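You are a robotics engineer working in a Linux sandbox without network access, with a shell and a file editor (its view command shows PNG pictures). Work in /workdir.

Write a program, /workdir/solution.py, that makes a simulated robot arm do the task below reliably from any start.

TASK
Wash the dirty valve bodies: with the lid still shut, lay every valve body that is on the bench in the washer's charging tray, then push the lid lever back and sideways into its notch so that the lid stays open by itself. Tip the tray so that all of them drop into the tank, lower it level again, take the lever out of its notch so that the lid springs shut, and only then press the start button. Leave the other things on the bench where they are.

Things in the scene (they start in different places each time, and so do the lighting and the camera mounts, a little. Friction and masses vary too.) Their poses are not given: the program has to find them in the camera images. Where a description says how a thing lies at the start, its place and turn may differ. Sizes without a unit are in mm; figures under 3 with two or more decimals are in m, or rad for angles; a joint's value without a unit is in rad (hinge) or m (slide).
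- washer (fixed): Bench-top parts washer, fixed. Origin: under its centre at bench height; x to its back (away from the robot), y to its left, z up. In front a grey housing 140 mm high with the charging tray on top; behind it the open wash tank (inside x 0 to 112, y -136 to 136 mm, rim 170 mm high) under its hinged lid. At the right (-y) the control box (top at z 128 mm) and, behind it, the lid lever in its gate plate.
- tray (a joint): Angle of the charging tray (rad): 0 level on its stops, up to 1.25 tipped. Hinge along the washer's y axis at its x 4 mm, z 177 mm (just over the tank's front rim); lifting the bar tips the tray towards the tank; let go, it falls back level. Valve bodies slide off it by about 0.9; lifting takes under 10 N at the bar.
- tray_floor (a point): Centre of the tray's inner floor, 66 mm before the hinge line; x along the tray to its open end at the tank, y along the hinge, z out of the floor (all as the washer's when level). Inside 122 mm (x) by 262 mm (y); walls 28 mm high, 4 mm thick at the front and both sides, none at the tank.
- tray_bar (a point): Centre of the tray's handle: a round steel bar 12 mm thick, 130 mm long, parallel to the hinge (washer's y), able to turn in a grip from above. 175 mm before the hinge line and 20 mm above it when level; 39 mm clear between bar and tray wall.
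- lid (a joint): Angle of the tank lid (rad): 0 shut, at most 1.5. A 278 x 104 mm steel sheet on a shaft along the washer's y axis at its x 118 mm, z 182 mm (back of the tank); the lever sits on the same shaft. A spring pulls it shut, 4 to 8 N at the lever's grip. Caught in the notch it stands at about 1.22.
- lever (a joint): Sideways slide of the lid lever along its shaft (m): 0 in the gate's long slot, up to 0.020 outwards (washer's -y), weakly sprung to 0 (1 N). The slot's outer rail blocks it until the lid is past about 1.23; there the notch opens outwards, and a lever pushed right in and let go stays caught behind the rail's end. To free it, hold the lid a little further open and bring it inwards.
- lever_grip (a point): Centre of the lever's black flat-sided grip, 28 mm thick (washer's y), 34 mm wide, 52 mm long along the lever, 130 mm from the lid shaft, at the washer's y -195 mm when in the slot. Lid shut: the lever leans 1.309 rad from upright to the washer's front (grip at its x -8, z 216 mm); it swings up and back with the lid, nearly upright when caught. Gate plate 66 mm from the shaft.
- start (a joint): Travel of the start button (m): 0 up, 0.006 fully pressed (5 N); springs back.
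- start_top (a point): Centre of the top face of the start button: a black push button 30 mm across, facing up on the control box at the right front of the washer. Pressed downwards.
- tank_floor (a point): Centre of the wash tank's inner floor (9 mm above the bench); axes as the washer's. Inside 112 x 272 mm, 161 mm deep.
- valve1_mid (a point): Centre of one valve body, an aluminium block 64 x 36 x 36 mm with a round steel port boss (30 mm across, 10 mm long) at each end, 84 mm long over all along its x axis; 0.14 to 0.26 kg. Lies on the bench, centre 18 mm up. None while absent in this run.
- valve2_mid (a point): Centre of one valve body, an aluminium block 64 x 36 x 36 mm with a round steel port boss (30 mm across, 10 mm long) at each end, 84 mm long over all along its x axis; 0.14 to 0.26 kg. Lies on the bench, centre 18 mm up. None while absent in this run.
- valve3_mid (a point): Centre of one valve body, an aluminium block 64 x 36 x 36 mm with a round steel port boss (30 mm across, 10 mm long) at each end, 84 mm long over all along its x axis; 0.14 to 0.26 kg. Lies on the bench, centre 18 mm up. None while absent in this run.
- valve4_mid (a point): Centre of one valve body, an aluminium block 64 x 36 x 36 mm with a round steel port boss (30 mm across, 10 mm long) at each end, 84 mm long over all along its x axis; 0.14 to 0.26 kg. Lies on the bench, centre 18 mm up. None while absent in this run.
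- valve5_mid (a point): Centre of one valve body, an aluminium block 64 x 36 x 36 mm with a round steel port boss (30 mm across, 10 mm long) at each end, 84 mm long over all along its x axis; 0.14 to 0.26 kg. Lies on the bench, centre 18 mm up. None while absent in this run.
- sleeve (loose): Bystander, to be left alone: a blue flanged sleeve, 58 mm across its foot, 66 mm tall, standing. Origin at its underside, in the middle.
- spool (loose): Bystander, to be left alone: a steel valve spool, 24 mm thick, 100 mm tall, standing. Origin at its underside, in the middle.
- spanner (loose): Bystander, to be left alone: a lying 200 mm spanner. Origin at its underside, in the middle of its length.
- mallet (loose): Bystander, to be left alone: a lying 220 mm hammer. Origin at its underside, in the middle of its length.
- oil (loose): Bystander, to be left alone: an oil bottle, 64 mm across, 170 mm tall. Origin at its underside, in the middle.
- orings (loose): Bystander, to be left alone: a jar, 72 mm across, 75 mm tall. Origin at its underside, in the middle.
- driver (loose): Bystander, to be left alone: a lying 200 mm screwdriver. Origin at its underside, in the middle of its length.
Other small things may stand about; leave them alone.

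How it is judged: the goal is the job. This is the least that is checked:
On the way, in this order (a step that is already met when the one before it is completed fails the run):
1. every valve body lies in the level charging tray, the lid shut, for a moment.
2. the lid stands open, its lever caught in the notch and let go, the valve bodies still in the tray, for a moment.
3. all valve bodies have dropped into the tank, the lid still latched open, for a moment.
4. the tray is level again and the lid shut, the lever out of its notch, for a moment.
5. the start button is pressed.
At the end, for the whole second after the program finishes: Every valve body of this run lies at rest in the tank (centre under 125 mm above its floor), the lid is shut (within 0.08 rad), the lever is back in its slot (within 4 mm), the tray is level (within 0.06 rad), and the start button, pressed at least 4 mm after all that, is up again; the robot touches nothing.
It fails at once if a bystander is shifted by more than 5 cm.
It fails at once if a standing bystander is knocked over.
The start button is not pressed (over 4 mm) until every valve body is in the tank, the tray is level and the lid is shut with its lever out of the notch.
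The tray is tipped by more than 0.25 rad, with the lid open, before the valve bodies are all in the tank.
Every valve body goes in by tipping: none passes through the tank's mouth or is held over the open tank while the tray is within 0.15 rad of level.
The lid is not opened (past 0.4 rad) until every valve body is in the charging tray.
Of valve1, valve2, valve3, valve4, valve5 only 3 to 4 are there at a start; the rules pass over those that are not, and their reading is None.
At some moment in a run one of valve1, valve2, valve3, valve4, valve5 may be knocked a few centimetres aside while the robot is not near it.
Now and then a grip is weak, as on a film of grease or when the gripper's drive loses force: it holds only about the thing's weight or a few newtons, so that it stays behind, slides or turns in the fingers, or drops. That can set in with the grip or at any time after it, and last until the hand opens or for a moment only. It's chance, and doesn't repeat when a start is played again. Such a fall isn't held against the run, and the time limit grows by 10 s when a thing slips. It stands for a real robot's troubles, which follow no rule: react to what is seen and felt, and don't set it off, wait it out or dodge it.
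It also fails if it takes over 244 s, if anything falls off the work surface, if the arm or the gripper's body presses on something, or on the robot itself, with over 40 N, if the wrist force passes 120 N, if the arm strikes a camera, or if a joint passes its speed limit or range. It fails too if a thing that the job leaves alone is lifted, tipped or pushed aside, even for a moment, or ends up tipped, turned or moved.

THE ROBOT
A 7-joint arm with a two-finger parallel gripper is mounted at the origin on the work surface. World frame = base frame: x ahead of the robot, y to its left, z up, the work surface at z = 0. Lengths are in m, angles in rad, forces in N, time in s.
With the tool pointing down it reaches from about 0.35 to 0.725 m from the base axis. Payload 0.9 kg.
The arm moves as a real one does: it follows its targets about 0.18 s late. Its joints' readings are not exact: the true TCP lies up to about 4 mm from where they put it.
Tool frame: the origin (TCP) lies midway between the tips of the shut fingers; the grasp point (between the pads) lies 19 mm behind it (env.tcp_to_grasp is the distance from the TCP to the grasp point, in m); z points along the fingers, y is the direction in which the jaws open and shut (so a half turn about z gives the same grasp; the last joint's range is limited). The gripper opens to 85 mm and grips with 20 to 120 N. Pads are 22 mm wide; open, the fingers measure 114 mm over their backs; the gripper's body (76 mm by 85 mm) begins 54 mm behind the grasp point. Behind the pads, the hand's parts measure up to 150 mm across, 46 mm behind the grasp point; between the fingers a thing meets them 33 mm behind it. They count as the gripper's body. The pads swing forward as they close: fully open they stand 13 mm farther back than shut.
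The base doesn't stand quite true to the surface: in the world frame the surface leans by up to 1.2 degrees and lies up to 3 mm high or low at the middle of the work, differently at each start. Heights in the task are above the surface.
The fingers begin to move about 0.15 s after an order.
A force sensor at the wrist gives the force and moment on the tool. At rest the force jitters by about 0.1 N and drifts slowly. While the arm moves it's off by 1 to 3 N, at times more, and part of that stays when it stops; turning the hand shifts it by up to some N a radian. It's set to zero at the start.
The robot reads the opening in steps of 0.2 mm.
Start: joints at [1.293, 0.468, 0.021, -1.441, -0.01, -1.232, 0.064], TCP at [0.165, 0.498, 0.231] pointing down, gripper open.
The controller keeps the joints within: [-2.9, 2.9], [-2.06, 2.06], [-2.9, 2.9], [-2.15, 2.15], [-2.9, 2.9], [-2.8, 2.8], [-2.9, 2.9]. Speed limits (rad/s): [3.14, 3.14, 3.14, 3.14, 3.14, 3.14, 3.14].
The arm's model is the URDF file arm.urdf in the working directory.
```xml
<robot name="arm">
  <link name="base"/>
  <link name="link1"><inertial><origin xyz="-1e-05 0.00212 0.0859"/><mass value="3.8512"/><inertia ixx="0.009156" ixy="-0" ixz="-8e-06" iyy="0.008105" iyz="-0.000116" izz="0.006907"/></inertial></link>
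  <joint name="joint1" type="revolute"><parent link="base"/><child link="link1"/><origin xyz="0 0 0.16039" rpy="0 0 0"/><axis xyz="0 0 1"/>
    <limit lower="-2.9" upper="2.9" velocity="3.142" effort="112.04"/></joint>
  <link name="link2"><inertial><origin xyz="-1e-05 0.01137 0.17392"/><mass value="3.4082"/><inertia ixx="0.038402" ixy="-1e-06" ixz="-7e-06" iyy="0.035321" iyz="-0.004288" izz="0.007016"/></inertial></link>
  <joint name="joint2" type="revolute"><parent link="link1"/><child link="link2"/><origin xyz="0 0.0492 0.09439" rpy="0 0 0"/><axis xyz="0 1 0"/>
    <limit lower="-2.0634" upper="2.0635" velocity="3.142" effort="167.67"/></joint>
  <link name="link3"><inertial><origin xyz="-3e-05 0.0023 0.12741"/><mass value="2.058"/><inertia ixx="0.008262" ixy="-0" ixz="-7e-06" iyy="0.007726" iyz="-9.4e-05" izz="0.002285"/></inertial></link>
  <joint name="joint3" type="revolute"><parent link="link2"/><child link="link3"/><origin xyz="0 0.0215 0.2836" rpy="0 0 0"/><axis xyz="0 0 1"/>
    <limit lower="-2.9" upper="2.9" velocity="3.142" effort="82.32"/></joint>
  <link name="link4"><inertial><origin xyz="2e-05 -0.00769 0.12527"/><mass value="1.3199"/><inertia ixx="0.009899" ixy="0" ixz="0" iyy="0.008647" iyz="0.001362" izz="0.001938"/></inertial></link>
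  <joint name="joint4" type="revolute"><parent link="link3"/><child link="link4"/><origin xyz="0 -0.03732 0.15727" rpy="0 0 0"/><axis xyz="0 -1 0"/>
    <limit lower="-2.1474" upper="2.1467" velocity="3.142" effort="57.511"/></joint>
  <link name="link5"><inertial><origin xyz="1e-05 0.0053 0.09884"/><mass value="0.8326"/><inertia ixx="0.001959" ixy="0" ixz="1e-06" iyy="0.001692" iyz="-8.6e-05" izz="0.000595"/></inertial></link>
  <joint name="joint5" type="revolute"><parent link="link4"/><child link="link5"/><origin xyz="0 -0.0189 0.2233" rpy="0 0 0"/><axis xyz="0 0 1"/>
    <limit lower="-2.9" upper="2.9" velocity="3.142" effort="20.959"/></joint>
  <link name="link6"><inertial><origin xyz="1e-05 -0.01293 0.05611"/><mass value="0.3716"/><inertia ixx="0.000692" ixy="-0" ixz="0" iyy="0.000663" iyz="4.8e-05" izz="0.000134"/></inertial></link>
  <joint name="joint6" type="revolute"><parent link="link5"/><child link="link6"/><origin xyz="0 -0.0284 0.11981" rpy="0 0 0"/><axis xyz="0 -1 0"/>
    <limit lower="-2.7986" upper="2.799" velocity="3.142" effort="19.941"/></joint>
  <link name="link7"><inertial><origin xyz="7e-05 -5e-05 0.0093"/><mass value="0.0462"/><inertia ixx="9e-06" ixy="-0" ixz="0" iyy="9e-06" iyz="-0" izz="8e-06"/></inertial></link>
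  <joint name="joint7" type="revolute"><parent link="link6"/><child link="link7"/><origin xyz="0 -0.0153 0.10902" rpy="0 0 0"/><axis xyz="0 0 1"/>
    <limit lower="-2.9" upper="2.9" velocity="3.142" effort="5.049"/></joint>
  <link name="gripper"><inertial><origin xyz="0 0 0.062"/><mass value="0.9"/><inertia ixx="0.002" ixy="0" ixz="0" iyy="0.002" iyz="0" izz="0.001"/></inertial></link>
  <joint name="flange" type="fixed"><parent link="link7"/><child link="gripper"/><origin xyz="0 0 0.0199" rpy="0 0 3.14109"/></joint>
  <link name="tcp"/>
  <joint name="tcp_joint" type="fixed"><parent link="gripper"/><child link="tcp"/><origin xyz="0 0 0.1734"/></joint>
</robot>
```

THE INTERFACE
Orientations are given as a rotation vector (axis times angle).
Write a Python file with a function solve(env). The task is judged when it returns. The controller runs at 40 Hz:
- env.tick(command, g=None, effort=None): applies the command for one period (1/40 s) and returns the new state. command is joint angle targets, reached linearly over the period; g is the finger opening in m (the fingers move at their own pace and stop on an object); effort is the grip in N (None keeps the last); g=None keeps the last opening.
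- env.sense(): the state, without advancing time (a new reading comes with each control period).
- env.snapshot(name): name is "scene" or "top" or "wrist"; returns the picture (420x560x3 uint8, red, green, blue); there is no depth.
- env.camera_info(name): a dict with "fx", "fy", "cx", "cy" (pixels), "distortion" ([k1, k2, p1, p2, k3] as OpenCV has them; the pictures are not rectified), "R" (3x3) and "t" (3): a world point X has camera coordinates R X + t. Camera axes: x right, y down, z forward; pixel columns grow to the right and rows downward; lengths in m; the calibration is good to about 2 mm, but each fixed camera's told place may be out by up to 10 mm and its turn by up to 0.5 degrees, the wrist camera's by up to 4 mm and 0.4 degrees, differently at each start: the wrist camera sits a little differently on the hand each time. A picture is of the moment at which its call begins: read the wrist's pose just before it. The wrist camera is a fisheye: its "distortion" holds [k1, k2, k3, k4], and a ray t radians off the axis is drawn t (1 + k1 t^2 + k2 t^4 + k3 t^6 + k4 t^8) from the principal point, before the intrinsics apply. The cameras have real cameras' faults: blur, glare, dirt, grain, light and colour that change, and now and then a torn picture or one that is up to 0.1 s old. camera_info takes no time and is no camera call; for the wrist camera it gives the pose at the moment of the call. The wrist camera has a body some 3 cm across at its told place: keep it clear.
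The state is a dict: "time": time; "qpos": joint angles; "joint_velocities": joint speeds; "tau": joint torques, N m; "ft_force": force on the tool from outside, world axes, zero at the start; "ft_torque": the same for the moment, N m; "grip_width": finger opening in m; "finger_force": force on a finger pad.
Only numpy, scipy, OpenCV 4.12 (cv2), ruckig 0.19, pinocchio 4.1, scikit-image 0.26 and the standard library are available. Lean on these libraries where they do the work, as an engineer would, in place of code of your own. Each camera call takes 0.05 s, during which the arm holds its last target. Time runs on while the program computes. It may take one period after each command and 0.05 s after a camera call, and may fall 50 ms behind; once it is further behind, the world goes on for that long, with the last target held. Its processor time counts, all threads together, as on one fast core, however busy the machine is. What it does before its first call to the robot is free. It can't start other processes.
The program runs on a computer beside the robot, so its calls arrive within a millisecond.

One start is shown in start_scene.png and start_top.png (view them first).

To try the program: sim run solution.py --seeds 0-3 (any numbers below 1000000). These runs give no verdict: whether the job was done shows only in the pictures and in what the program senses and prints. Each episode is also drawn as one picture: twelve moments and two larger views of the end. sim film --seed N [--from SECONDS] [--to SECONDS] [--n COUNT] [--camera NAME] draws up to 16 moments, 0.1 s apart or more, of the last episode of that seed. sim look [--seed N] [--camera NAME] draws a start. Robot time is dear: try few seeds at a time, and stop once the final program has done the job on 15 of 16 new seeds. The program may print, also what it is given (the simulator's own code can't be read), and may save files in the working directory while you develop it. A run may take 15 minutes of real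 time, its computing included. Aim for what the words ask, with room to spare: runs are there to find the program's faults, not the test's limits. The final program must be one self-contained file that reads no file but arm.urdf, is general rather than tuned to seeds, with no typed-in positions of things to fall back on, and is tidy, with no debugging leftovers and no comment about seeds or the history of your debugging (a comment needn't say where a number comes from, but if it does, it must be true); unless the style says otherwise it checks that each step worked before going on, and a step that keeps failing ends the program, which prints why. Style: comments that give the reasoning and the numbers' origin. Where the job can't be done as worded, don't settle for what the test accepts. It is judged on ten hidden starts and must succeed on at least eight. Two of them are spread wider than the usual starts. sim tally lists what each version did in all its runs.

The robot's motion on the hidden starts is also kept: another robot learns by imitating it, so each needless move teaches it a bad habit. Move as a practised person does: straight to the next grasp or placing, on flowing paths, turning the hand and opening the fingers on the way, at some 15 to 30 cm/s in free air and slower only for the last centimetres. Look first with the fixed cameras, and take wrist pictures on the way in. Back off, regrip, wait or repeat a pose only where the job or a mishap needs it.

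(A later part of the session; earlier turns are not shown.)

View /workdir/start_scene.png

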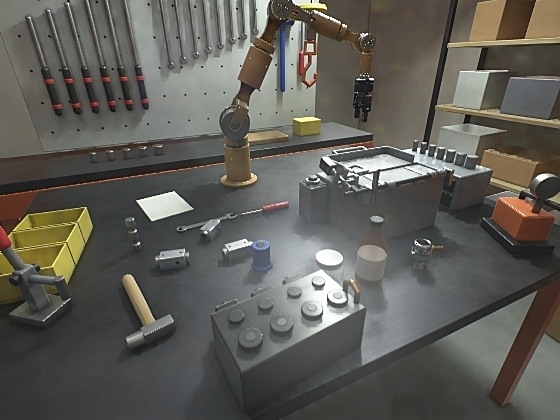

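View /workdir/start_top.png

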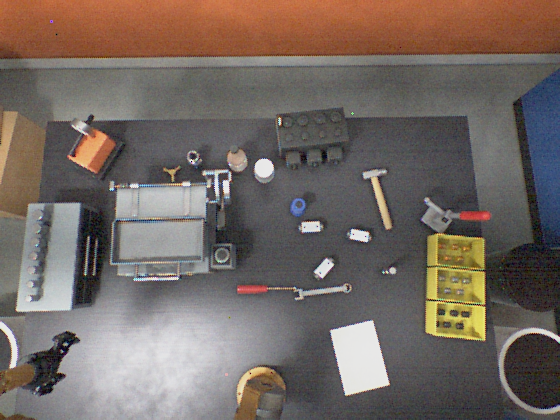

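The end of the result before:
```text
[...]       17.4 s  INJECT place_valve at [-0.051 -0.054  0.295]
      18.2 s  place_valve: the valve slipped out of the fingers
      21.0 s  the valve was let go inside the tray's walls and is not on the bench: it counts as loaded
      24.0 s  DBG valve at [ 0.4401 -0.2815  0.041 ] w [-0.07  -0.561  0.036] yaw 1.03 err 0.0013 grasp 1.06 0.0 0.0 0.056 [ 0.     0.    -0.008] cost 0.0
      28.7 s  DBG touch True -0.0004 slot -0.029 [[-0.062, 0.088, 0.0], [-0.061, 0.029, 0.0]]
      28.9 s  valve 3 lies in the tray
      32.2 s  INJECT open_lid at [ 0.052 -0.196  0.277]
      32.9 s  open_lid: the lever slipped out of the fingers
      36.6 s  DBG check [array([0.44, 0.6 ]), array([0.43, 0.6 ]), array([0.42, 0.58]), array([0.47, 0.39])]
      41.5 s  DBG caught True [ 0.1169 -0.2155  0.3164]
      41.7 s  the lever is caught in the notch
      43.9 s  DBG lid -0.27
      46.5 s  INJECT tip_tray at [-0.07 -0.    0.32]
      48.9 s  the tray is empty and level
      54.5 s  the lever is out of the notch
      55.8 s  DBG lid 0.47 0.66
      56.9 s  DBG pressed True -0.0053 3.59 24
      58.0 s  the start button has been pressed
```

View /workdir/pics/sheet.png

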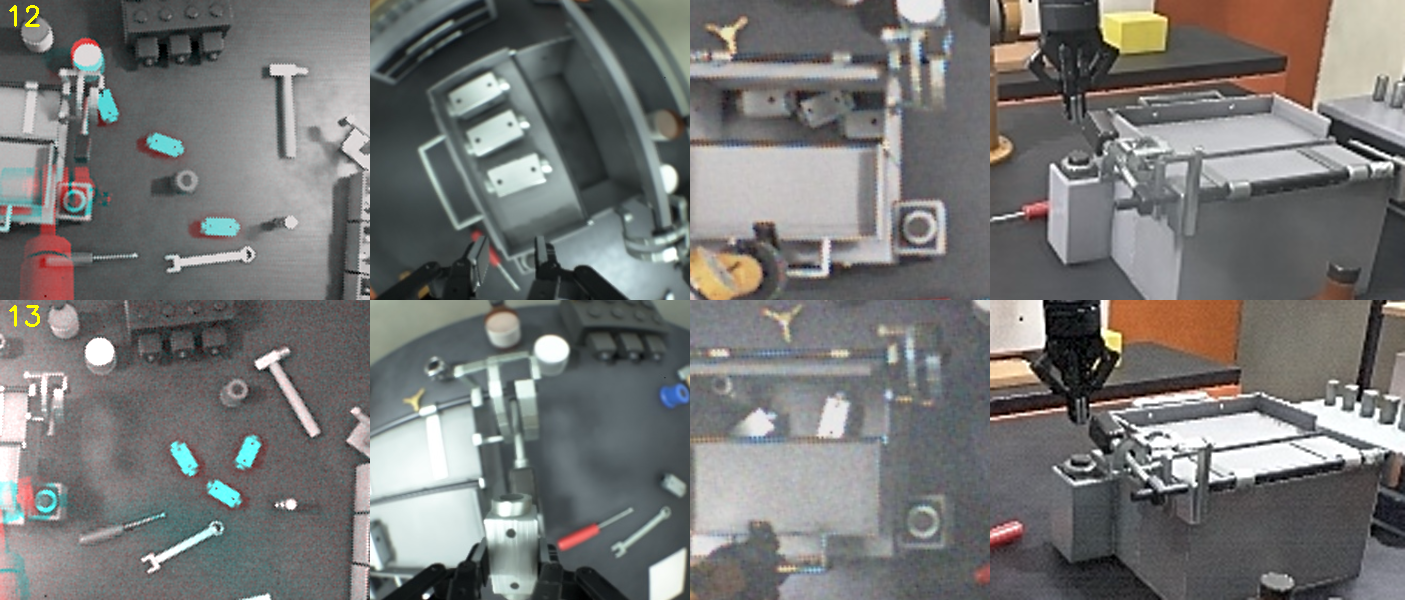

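```bash
cd /workdir && sed -n 1,520p solution.py
```

```bash
cd /workdir && sed -n 520,1000p solution.py
```

```bash
cd /workdir && sed -n 1000,1500p solution.py
```

```text
"""Wash the valve bodies: load the tray, latch the lid, tip, shut the lid, press start.

The fixed cameras give a first idea of where things are. Wrist pictures taken in passing
refine it, so the hand never stops just to look. Touch and sight check every step.

Lengths are in m unless a table says mm. A hand pose is (x, y, z, yaw, pitch, roll) of the TCP.
With pitch and roll 0 the fingers point down, the camera sits on the side that yaw points to
and the jaws open across it. Pitch swings the fingertips towards the camera's side, roll to
the left of it.
"""
import itertools
from collections import Counter, deque, namedtuple
from contextlib import contextmanager

import cv2
import numpy as np
import pinocchio as pin
from scipy.spatial.transform import Rotation

MM = 1e-3
DT = 1 / 40
X, Y, Z = np.eye(3)
ATTEMPTS = 4                    # tries at one step before the program gives up

# The washer in its own frame. From the task's description:
TRAY_HINGE = np.array([4, 0, 177]) * MM
TRAY_BAR = np.array([-175, 0, 20]) * MM         # from the hinge, tray level
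LID_SHAFT = np.array([118, -195, 182]) * MM     # where the lever sits on it, in its slot
LEVER_LENGTH = 0.130
LEVER_LEAN = 1.309
LID_CAUGHT = 1.22
NOTCH_DEPTH = 0.020
# Measured in wrist pictures:
TRAY_FLOOR = np.array([-62, 0, 179]) * MM
BUTTON = np.array([-105, -181.5, 146]) * MM

LEVER_WIDTH, BAR_WIDTH, VALVE_WIDTH = 0.028, 0.012, 0.036
# Four valves lie side by side, lengthwise to the tank. This pitch shares the tray's 262 mm so
# that a 14.5 mm finger fits beside each. The far slot is filled first: none is carried over another.
SLOTS = (0.0885, 0.0295, -0.0295, -0.0885)
VALVE_GRIP = 60                 # N

TCP_TO_GRASP = 0.019
TCP_TO_WRIST = 0.3023           # to the axis of joint 6, from the URDF
SHOULDER = np.array([0, 0, 0.2548])
REACH = (0.405, 0.772)          # shoulder to wrist, a little inside the elbow's range
FREE_SPEED = 0.28               # m/s
TURN_SPEED = 1.3                # rad/s


class Mishap(Exception):
    """A step went wrong and may be tried again."""


class Failure(Exception):
    """The job cannot be finished; ends the program."""


# ---------------------------------------------------------------------------------- geometry

def turn(rotvec):
    return Rotation.from_rotvec(rotvec).as_matrix()


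def wrap(angle, period=2 * np.pi):
    return (angle + period / 2) % period - period / 2


def ease(s):
    s = np.clip(s, 0, 1)
    return s * s * (3 - 2 * s)


def unit(v):
    return v / np.linalg.norm(v)


class Frame:
    """A rigid placement in the world."""

    def __init__(self, origin, axes):
        self.origin, self.axes = np.asarray(origin, float), axes
        self.yaw = np.arctan2(axes[1, 0], axes[0, 0])

    def world(self, points):
        return np.asarray(points) @ self.axes.T + self.origin

    def local(self, points):
        return (np.asarray(points) - self.origin) @ self.axes


DOWN = np.diag([1.0, -1.0, -1.0])


def tool_axes(poses):
    return Rotation.from_euler("ZYX", poses[..., 3:] * [1, -1, 1]).as_matrix() @ DOWN


def shifted(pose, offset):
    return np.concatenate([pose[..., :3] + offset, pose[..., 3:]], axis=-1)


def backed(pose, distance):
    """The pose drawn back along its own fingers."""
    return shifted(pose, -distance * tool_axes(pose)[..., 2])


def pad_setback(opening):
    """How far the fingertips stand behind the TCP: they swing on a link, 13 mm when fully open."""
    return 0.0572 - np.sqrt(0.0575 ** 2 - (opening / 2 - 0.0057) ** 2)


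def holding(point, opening, yaw, pitch=0.0):
    """The pose that puts the middle of the pads on a point."""
    return backed(np.r_[point, yaw, pitch, 0], pad_setback(opening) - TCP_TO_GRASP)


# ------------------------------------------------------------------------------ keeping clear

def hand_spheres(opening, valve_at=None):
    """The hand, its camera and the wrist as spheres (x, y, z, radius) in the tool frame.

    The sizes follow the task's description of the gripper and pictures of the arm.
    """
    half, back = opening / 2 / MM, pad_setback(opening) / MM
    finger = [(half + 5, back + 5, 5), (half + 7, back + 16, 7), (half + 8, back + 28, 8),
              (half + 15, back + 41, 9), (half + 25, back + 51, 8), (half / 2 + 42, back + 74, 8),
              (60, 100, 9)]
    spheres = [(x, side * y, -z, r) for y, z, r in finger for side in (1, -1) for x in (6, -6)]
    spheres += [(x, y, -z, 25) for x in (14, -14) for y in (18, -18) for z in (95, 125, 155)]
    spheres += [(0, 0, -z, 28) for z in (195, 225, 255)] + [(0, 0, -302, 48), (77, 13.5, -143, 22)]
    if valve_at is not None:
        spheres += [(*(valve_at / MM + x * X), 24) for x in (-24, 0, 24)]
    return np.array(spheres) * MM


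# Boxes round the washer's parts (low corner, high corner; mm), measured in wrist pictures.
WASHER_BOXES = [((-158, -141, 0), (0, 160, 141)),           # housing
                ((-4, -141, 0), (128, 160, 191)),           # tank and shut lid
                ((-127, -135, 140), (0, 135, 215)),         # tray with its load
                ((-177, -65, 188), (-127, 65, 204)),        # bar
                ((-143, -213, 0), (-68, -140, 130)),        # control box
                ((-128, -204, 130), (-82, -159, 147)),      # button
                ((46, -228, 176), (134, -140, 257))]        # gate plate
SHUT_BOXES = [((-38, -210, 192), (50, -180, 240))]          # lever
OPEN_BOXES = [((86, -230, 250), (126, -196, 340)),          # lever
              ((78, -140, 180), (124, 140, 284))]           # lid


def signed_distance(*excesses):
    """Distance to a solid, negative inside, from how far a point is past each of its limits."""
    return np.sqrt(sum(np.maximum(e, 0) ** 2 for e in excesses)) + np.minimum(np.maximum.reduce(excesses), 0)


class Obstacles:
    """The washer's boxes, and upright cylinders (x, y, radius, height) for things on the bench."""

    def __init__(self, washer, lid_open, cylinders=()):
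        self.washer = washer
        lid = {True: OPEN_BOXES, False: SHUT_BOXES, None: OPEN_BOXES + SHUT_BOXES}[lid_open]
        self.boxes = np.array(WASHER_BOXES + lid) * MM
        self.cylinders = np.reshape(cylinders, (-1, 4))

    def clearance(self, poses, spheres):
        """The least gap to anything, for each pose."""
        centres = poses[:, None, :3] + spheres[:, :3] @ tool_axes(poses).transpose(0, 2, 1)
        x, y, z = np.moveaxis(centres, -1, 0)
        cx, cy, radius, top = self.cylinders.T[..., None, None]
        middle, half = self.boxes.mean(axis=1), np.ptp(self.boxes, axis=1) / 2
        local = np.moveaxis(self.washer.local(centres), -1, 0)
        gaps = np.concatenate([
            signed_distance(*(np.abs(local[:, None] - middle.T[..., None, None]) - half.T[..., None, None])),
            signed_distance(np.hypot(x - cx, y - cy) - radius, z - top)])
        return (gaps.min(axis=0) - spheres[:, 3]).min(axis=1)


def overreach(poses):
    """How far each pose lies outside the arm's reach; 0 inside."""
    span = np.linalg.norm(backed(poses, TCP_TO_WRIST)[..., :3] - SHOULDER, axis=-1)
    return np.maximum(0, np.maximum(REACH[0] - span, span - REACH[1]))


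def plan_path(start, goal, obstacles, spheres, leave, enter, heading=None, via=None):
    """The shortest clear one of a family of smooth arcs, as a dense list of poses.

    The hand leaves and enters along its fingers, by `leave` and `enter` metres, and turns on
    the arc between. `heading` is the direction of a hand that is already under way; `via` is
    a point that the first half of the arc bends towards.
    """
    first, last = backed(start, leave), backed(goal, enter)
    out = -tool_axes(start)[:, 2] if heading is None else heading
    into = -tool_axes(goal)[:, 2]
    # Only a low end can be under the lever, and need to swing out from the washer or in to the robot.
    swings = np.array([(0, 0, 0), (0, -0.07, 0), (0, -0.15, 0), (-0.12, -0.1, 0)]) @ obstacles.washer.axes.T
    s = np.linspace(0, 1, 25)[:, None]
    basis = np.hstack([(1 - s) ** 3, 3 * s * (1 - s) ** 2, 3 * s * s * (1 - s), s ** 3])
    span = np.linalg.norm(last[:3] - first[:3])
    rises = [rise for rise in (0.025, 0.05, 0.1, 0.16, 0.24, 0.33, 0.42) if rise > span / 9]
    arcs = []
    for up, down, swing in itertools.product(rises, rises, swings):
        bends = [first[:3] + up * out + swing * (first[2] < 0.15) if via is None else via,
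                 last[:3] + down * into + swing * (last[2] < 0.15)]
        arcs.append(basis @ [first[:3], *bends, last[:3]])
    arcs = np.unique(arcs, axis=0)
    arcs = arcs[np.argsort(np.linalg.norm(np.diff(arcs, axis=1), axis=2).sum(axis=1))]
    ends = obstacles.clearance(np.array([first, last]), spheres)
    # 25 mm to spare on the way, tapering to what there is at the two ends.
    wanted = np.minimum(0.025, np.minimum(ends[0] + 0.08 * s, ends[1] + 0.08 * (1 - s)) - 0.002)[:, 0]
    best, least = None, np.inf
    for arc, (begin, end) in itertools.product(arcs, ((0.05, 0.9), (0.35, 0.95), (0.02, 0.55))):
        poses = np.hstack([arc, first[3:] + (last[3:] - first[3:]) * ease((s - begin) / (end - begin))])
        if arc[:, 2].min() < min(first[2], last[2]) - 0.01 or overreach(poses).max() > least:
            continue
        lack = max((wanted - obstacles.clearance(poses, spheres)).max(), 0) + overreach(poses).max()
        if lack < least:
            best, least = poses, lack
        if lack == 0:
            break
    if least > 0.02:
        raise Failure("there is no clear path for the hand")
    return np.vstack([start, best, goal])


# ------------------------------------------------------------------------------------ the arm

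class Arm:
    """Streams a route of hand poses, one per control period, through a smoothing window.

    The route can be replaced or bent while the hand is under way: the window keeps the
    speed continuous.
    """

    WINDOW = np.hanning(15)[1:-1] / np.hanning(15).sum()

    def __init__(self, env):
        self.env = env
        self.model = pin.buildModelFromUrdf("arm.urdf")
        self.data = self.model.createData()
        self.tcp = self.model.getFrameId("tcp")
        self.state = env.sense()
        self.joints = np.array(self.state["qpos"])
        self.opening, self.effort = self.state["grip_width"], 40
        self.forces = deque([self.state["ft_force"]], maxlen=3)
        self.watches = []
        self.halt()

    def _forward(self, joints):
        pin.framesForwardKinematics(self.model, self.data, np.asarray(joints))
        placement = self.data.oMf[self.tcp]
        return placement.translation.copy(), placement.rotation.copy()

    def _inverse(self, pose):
        """Damped least squares from the last target; the spare freedom keeps the elbow up."""
        joints, axes = self.joints.copy(), tool_axes(pose)
        for _ in range(3):
            position, now = self._forward(joints)
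            error = np.r_[pose[:3] - position, pin.log3(axes @ now.T)]
            jac = pin.computeFrameJacobian(self.model, self.data, joints, self.tcp,
                                           pin.LOCAL_WORLD_ALIGNED)
            inverse = jac.T @ np.linalg.inv(jac @ jac.T + 1e-4 * np.eye(6))
            elbow = -0.02 * joints[2] * np.eye(7)[2]
            joints += inverse @ (error - jac @ elbow) + elbow
        move = joints - self.joints
        joints = self.joints + move / max(1, np.abs(move).max() / (2.9 * DT))
        return np.clip(joints, self.model.lowerPositionLimit + 0.03, self.model.upperPositionLimit - 0.03)

    def hand(self):
        return Frame(*self._forward(self.state["qpos"]))

    def measured_pose(self):
        hand, joints = self.hand(), self.state["qpos"]
        yaw, pitch, roll = Rotation.from_matrix(hand.axes @ DOWN).as_euler("ZYX")
        about = joints[0] - joints[6]           # picks the full turn that the wrist is really in
        return np.r_[hand.origin, about + wrap(yaw - about), -pitch, roll]

    @property
    def force(self):
        return np.mean(self.forces, axis=0)

    @property
    def width(self):
        return self.state["grip_width"]

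    @property
    def lead(self):
        """The newest pose taken from the route; a new route starts here."""
        return self.recent[-1]

    def heading(self):
        move = self.lead[:3] - self.recent[-3][:3]
        return unit(move) if np.linalg.norm(move) > 0.003 else None

    def halt(self):
        """Stop on a contact: the targets run ahead of the arm, so go back to where it really is."""
        self.route = np.empty((0, 6))
        self.recent = deque([self.measured_pose()] * len(self.WINDOW), maxlen=len(self.WINDOW))
        self.slack = np.zeros(3)        # how far the hand has given way to a thing it holds

    def brake(self):
        """Come to a smooth stop; whatever the hand has given way becomes part of its pose."""
        self.route = np.empty((0, 6))
        self.recent.extend([shifted(pose, self.slack) for pose in self.recent])
        self.slack = np.zeros(3)

    def follow(self, poses, speed=FREE_SPEED, ends=(0.08, 0.05), creep=0.0, append=False):
        """Set the route through the poses, slower over the first and last centimetres."""
        poses = np.vstack([self.route[-1] if append and len(self.route) else self.lead, poses])
        knots = np.linspace(0, len(poses) - 1, 10 * len(poses) - 9)
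        poses = np.stack([np.interp(knots, np.arange(len(poses)), c) for c in poses.T], axis=1)
        moves = np.diff(poses, axis=0)
        lengths = np.linalg.norm(moves[:, :3], axis=1)
        done = np.cumsum(lengths) - lengths / 2
        left = lengths.sum() - done
        # Fingers that land on something at 0.12 m/s were measured to strike with 100 N, so they
        # do the last `creep` metres at little more than half that.
        slowing = ends[1] + (np.maximum(0.6 * left, 4 * left - 3.4 * creep) if creep else 2.5 * left)
        speeds = np.minimum(speed, np.minimum(ends[0] + 4 * done, slowing))
        spans = np.maximum(lengths / speeds, np.linalg.norm(moves[:, 3:], axis=1) / TURN_SPEED)
        clock = np.r_[0, np.cumsum(spans + 1e-9)]
        ticks = np.linspace(0, clock[-1], int(clock[-1] / DT) + 2)[1:]
        route = np.stack([np.interp(ticks, clock, c) for c in poses.T], axis=1)
        self.route = np.vstack([self.route, route]) if append else route

    def bend(self, change):
        """Move the route's end by `change`, most of it early so that the last stretch stays straight."""
        if len(self.route) < 3:
            self.route = np.vstack([self.route, [self.route[-1] if len(self.route) else self.lead] * 3])
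        ramp = np.arange(1, len(self.route) + 1) / max(3, len(self.route) - 16)
        self.route = self.route + np.outer(np.minimum(ramp, 1), change)

    def _advance(self):
        self.recent.append(self.route[0] if len(self.route) else self.lead)
        self.route = self.route[1:]

    def step(self):
        self._advance()
        self.joints = self._inverse(shifted(self.WINDOW @ np.array(self.recent), self.slack))
        self.state = self.env.tick(self.joints, g=self.opening, effort=self.effort)
        self.forces.append(self.state["ft_force"])
        for watch in self.watches:
            watch()

    @contextmanager
    def watching(self, *watches):
        """Call these after every control period."""
        before, self.watches = self.watches, self.watches + list(watches)
        try:
            yield
        finally:
            self.watches = before

    def wait(self, seconds):
        for _ in range(round(seconds / DT)):
            self.step()

    def finish(self, longer, until=lambda: False):
        """Run the route out and `longer` seconds more; True if `until` came true first.

        Window and lag leave the hand a few mm short 0.25 s after its route, and at rest by 0.55 s.
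        """
        for _ in range(len(self.route) + round(longer / DT)):
            self.step()
            if until():
                return True
        return False

    def snapshot(self, camera):
        """A picture and its calibration, taken without a hitch in the motion.

        The arm holds its target for the picture's two periods. The target is sent one period
        early and picked up one late, which the arm's lag irons out.
        """
        self._advance()
        self.step()
        info = self.env.camera_info(camera)
        hand = self.hand()
        picture = self.env.snapshot(camera)
        self._advance()
        return picture, info, hand

    def grip(self, thickness, effort):
        """Shut the fingers; True if they stop on something this thick."""
        self.opening, self.effort = 0.0, effort
        widths = deque(maxlen=3)
        for _ in range(40):
            self.step()
            widths.append(self.width)
            stalled = len(widths) == 3 and np.ptp(widths) < 0.001
            if stalled and (self.state["finger_force"] > 5 or self.width < 0.002):
                break
        return abs(self.width - thickness) < 0.004

    def release(self, opening):
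        """Open the fingers and wait until they are off the thing they held."""
        free = min(self.width + 0.002, opening - 0.001)
        self.opening = opening
        for _ in range(30):
            self.step()
            if self.width > free:
                break


# ----------------------------------------------------------------------------------- pictures

def sample(image, pixels):
    return cv2.remap(image, pixels.astype(np.float32), None, cv2.INTER_LINEAR, borderMode=cv2.BORDER_REPLICATE)


class View:
    """One picture with its camera; `clear` marks the pixels that show the scene."""

    def __init__(self, picture, info, time, fisheye):
        self.colour, self.time, self.fisheye = picture, time, fisheye
        grey = cv2.cvtColor(picture, cv2.COLOR_RGB2GRAY).astype(np.float32)
        self.grey = cv2.GaussianBlur(grey, (0, 0), 0.7)
        self.axes = np.array(info["R"])
        self.centre = -self.axes.T @ info["t"]
        self.focal = np.array([info["fx"], info["fy"]])
        self.middle = np.array([info["cx"], info["cy"]])
        self.distortion = np.array(info["distortion"])
        self.clear = np.pad(np.ones(np.subtract(grey.shape, 6), np.uint8), 3)

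    def project(self, points):
        c = (points - self.centre) @ self.axes.T
        if self.fisheye:
            off = np.hypot(c[..., 0], c[..., 1]) + 1e-9
            angle = np.arctan2(off, c[..., 2])
            flat = c[..., :2] * (angle * np.polyval(np.r_[self.distortion[::-1], 1], angle ** 2) / off)[..., None]
        else:
            flat = c[..., :2] / np.maximum(c[..., 2:], 1e-3)
        return flat * self.focal + self.middle

    def blank(self, mask, centres, radii):
        """Clear the pixels that some spheres cover out of a mask."""
        sizes = self.focal[0] * radii / np.linalg.norm(centres - self.centre, axis=1)
        for pixel, size in zip(self.project(centres), sizes):
            cv2.circle(mask, tuple(pixel.astype(int)), int(size) + 4, 0, -1)

    def clear_of(self, obstacles):
        """`clear` without the pixels that the washer covers."""
        mask = self.clear.copy()
        lattice = np.array(list(itertools.product(np.linspace(0, 1, 4), repeat=3)))
        for low, high in obstacles.boxes:
            pixels = self.project(obstacles.washer.world(low + lattice * (high - low)))
            cv2.fillConvexPoly(mask, cv2.convexHull(pixels.astype(np.int32)), 0)
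        return mask


def grid(x_range, y_range, z, cell):
    xs, ys = np.meshgrid(np.arange(*x_range, cell), np.arange(*y_range, cell))
    return np.dstack([xs, ys, np.full(xs.shape, z)])


class EdgeMap:
    """Which way an image gets brighter, as near-unit vectors: the same in any light."""

    BORDER = 70

    def __init__(self, image):
        dx, dy = cv2.Sobel(image, cv2.CV_32F, 1, 0) / 8, cv2.Sobel(image, cv2.CV_32F, 0, 1) / 8
        size = np.hypot(dx, dy) + 3             # slopes under 3 grey levels a cell are grain
        self.shape = image.shape
        self.dx, self.dy = np.pad(dx / size, self.BORDER), np.pad(dy / size, self.BORDER)

    def towards(self, angle):
        return float(np.cos(angle)) * self.dx + float(np.sin(angle)) * self.dy

    def busyness(self):
        """How much edge there is round each cell, 0 to 1."""
        inner = slice(self.BORDER, -self.BORDER)
        return cv2.GaussianBlur(np.hypot(self.dx[inner, inner], self.dy[inner, inner]), (0, 0), 3)

    def mean(self, field, offsets):
        """For every cell, the mean of a field over a template's offsets (x, y in cells)."""
        rows, columns = self.shape
        corners = np.rint(offsets).astype(int) + self.BORDER
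        return sum(field[j:j + rows, i:i + columns] for i, j in corners) / len(corners)


def peaks(scores, size, least):
    """(row, column) of the local maxima above `least`, best first."""
    found = np.argwhere((scores == cv2.dilate(scores, np.ones((size, size)))) & (scores > least))
    return sorted(map(tuple, found), key=lambda cell: -scores[cell])


# -------------------------------------------------------------------------------- edge models
# A model is rows of (point, direction of the edge, side that is brighter or 0 if either may be).

EITHER = np.zeros(3)


def line(start, end, bright, step=8):
    start, end = np.array(start, float), np.array(end, float)
    count = max(1, round(np.linalg.norm(end - start) / step))
    points = start + np.outer((np.arange(count) + 0.5) / count, end - start)
    return np.hstack([points * MM, np.tile(np.r_[unit(end - start), bright], (count, 1))])


def ring(centre, radius, bright_outside):
    angles = np.arange(16) * np.pi / 8
    out = np.stack([np.cos(angles), np.sin(angles), 0 * angles], axis=1)
    return np.hstack([(centre + radius * out) * MM, np.cross(Z, out), out if bright_outside else -out])


def mirrored(*lines):
    half = np.vstack(lines)
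    return np.vstack([half, half * np.tile([1, -1, 1], 3)])


# In mm, as the edges show in wrist pictures: the described sizes, adjusted by a joint fit to
# pictures of the washer in many places.
TRAY_EDGES = np.vstack([
    line((-126.5, -135, 205.5), (-126.5, 135, 205.5), X),       # front wall
    line((-120.5, -131, 206), (-120.5, 131, 206), -X),
    line((-1.5, -125, 180), (-1.5, 125, 180), -X),              # open end of the floor
    line((-174, -60, 200), (-174, 60, 200), X),                 # bar
    line((-166, -55, 200), (-166, 55, 200), -X),
    mirrored(line((-127, 135.5, 203), (-1, 135.5, 203), -Y, 6),     # side walls
             line((-123, 129, 199), (-1, 129, 199), Y, 6),
             line((-170, 65, 194), (-135, 65, 194), -Y, 6),         # the bar's arms
```

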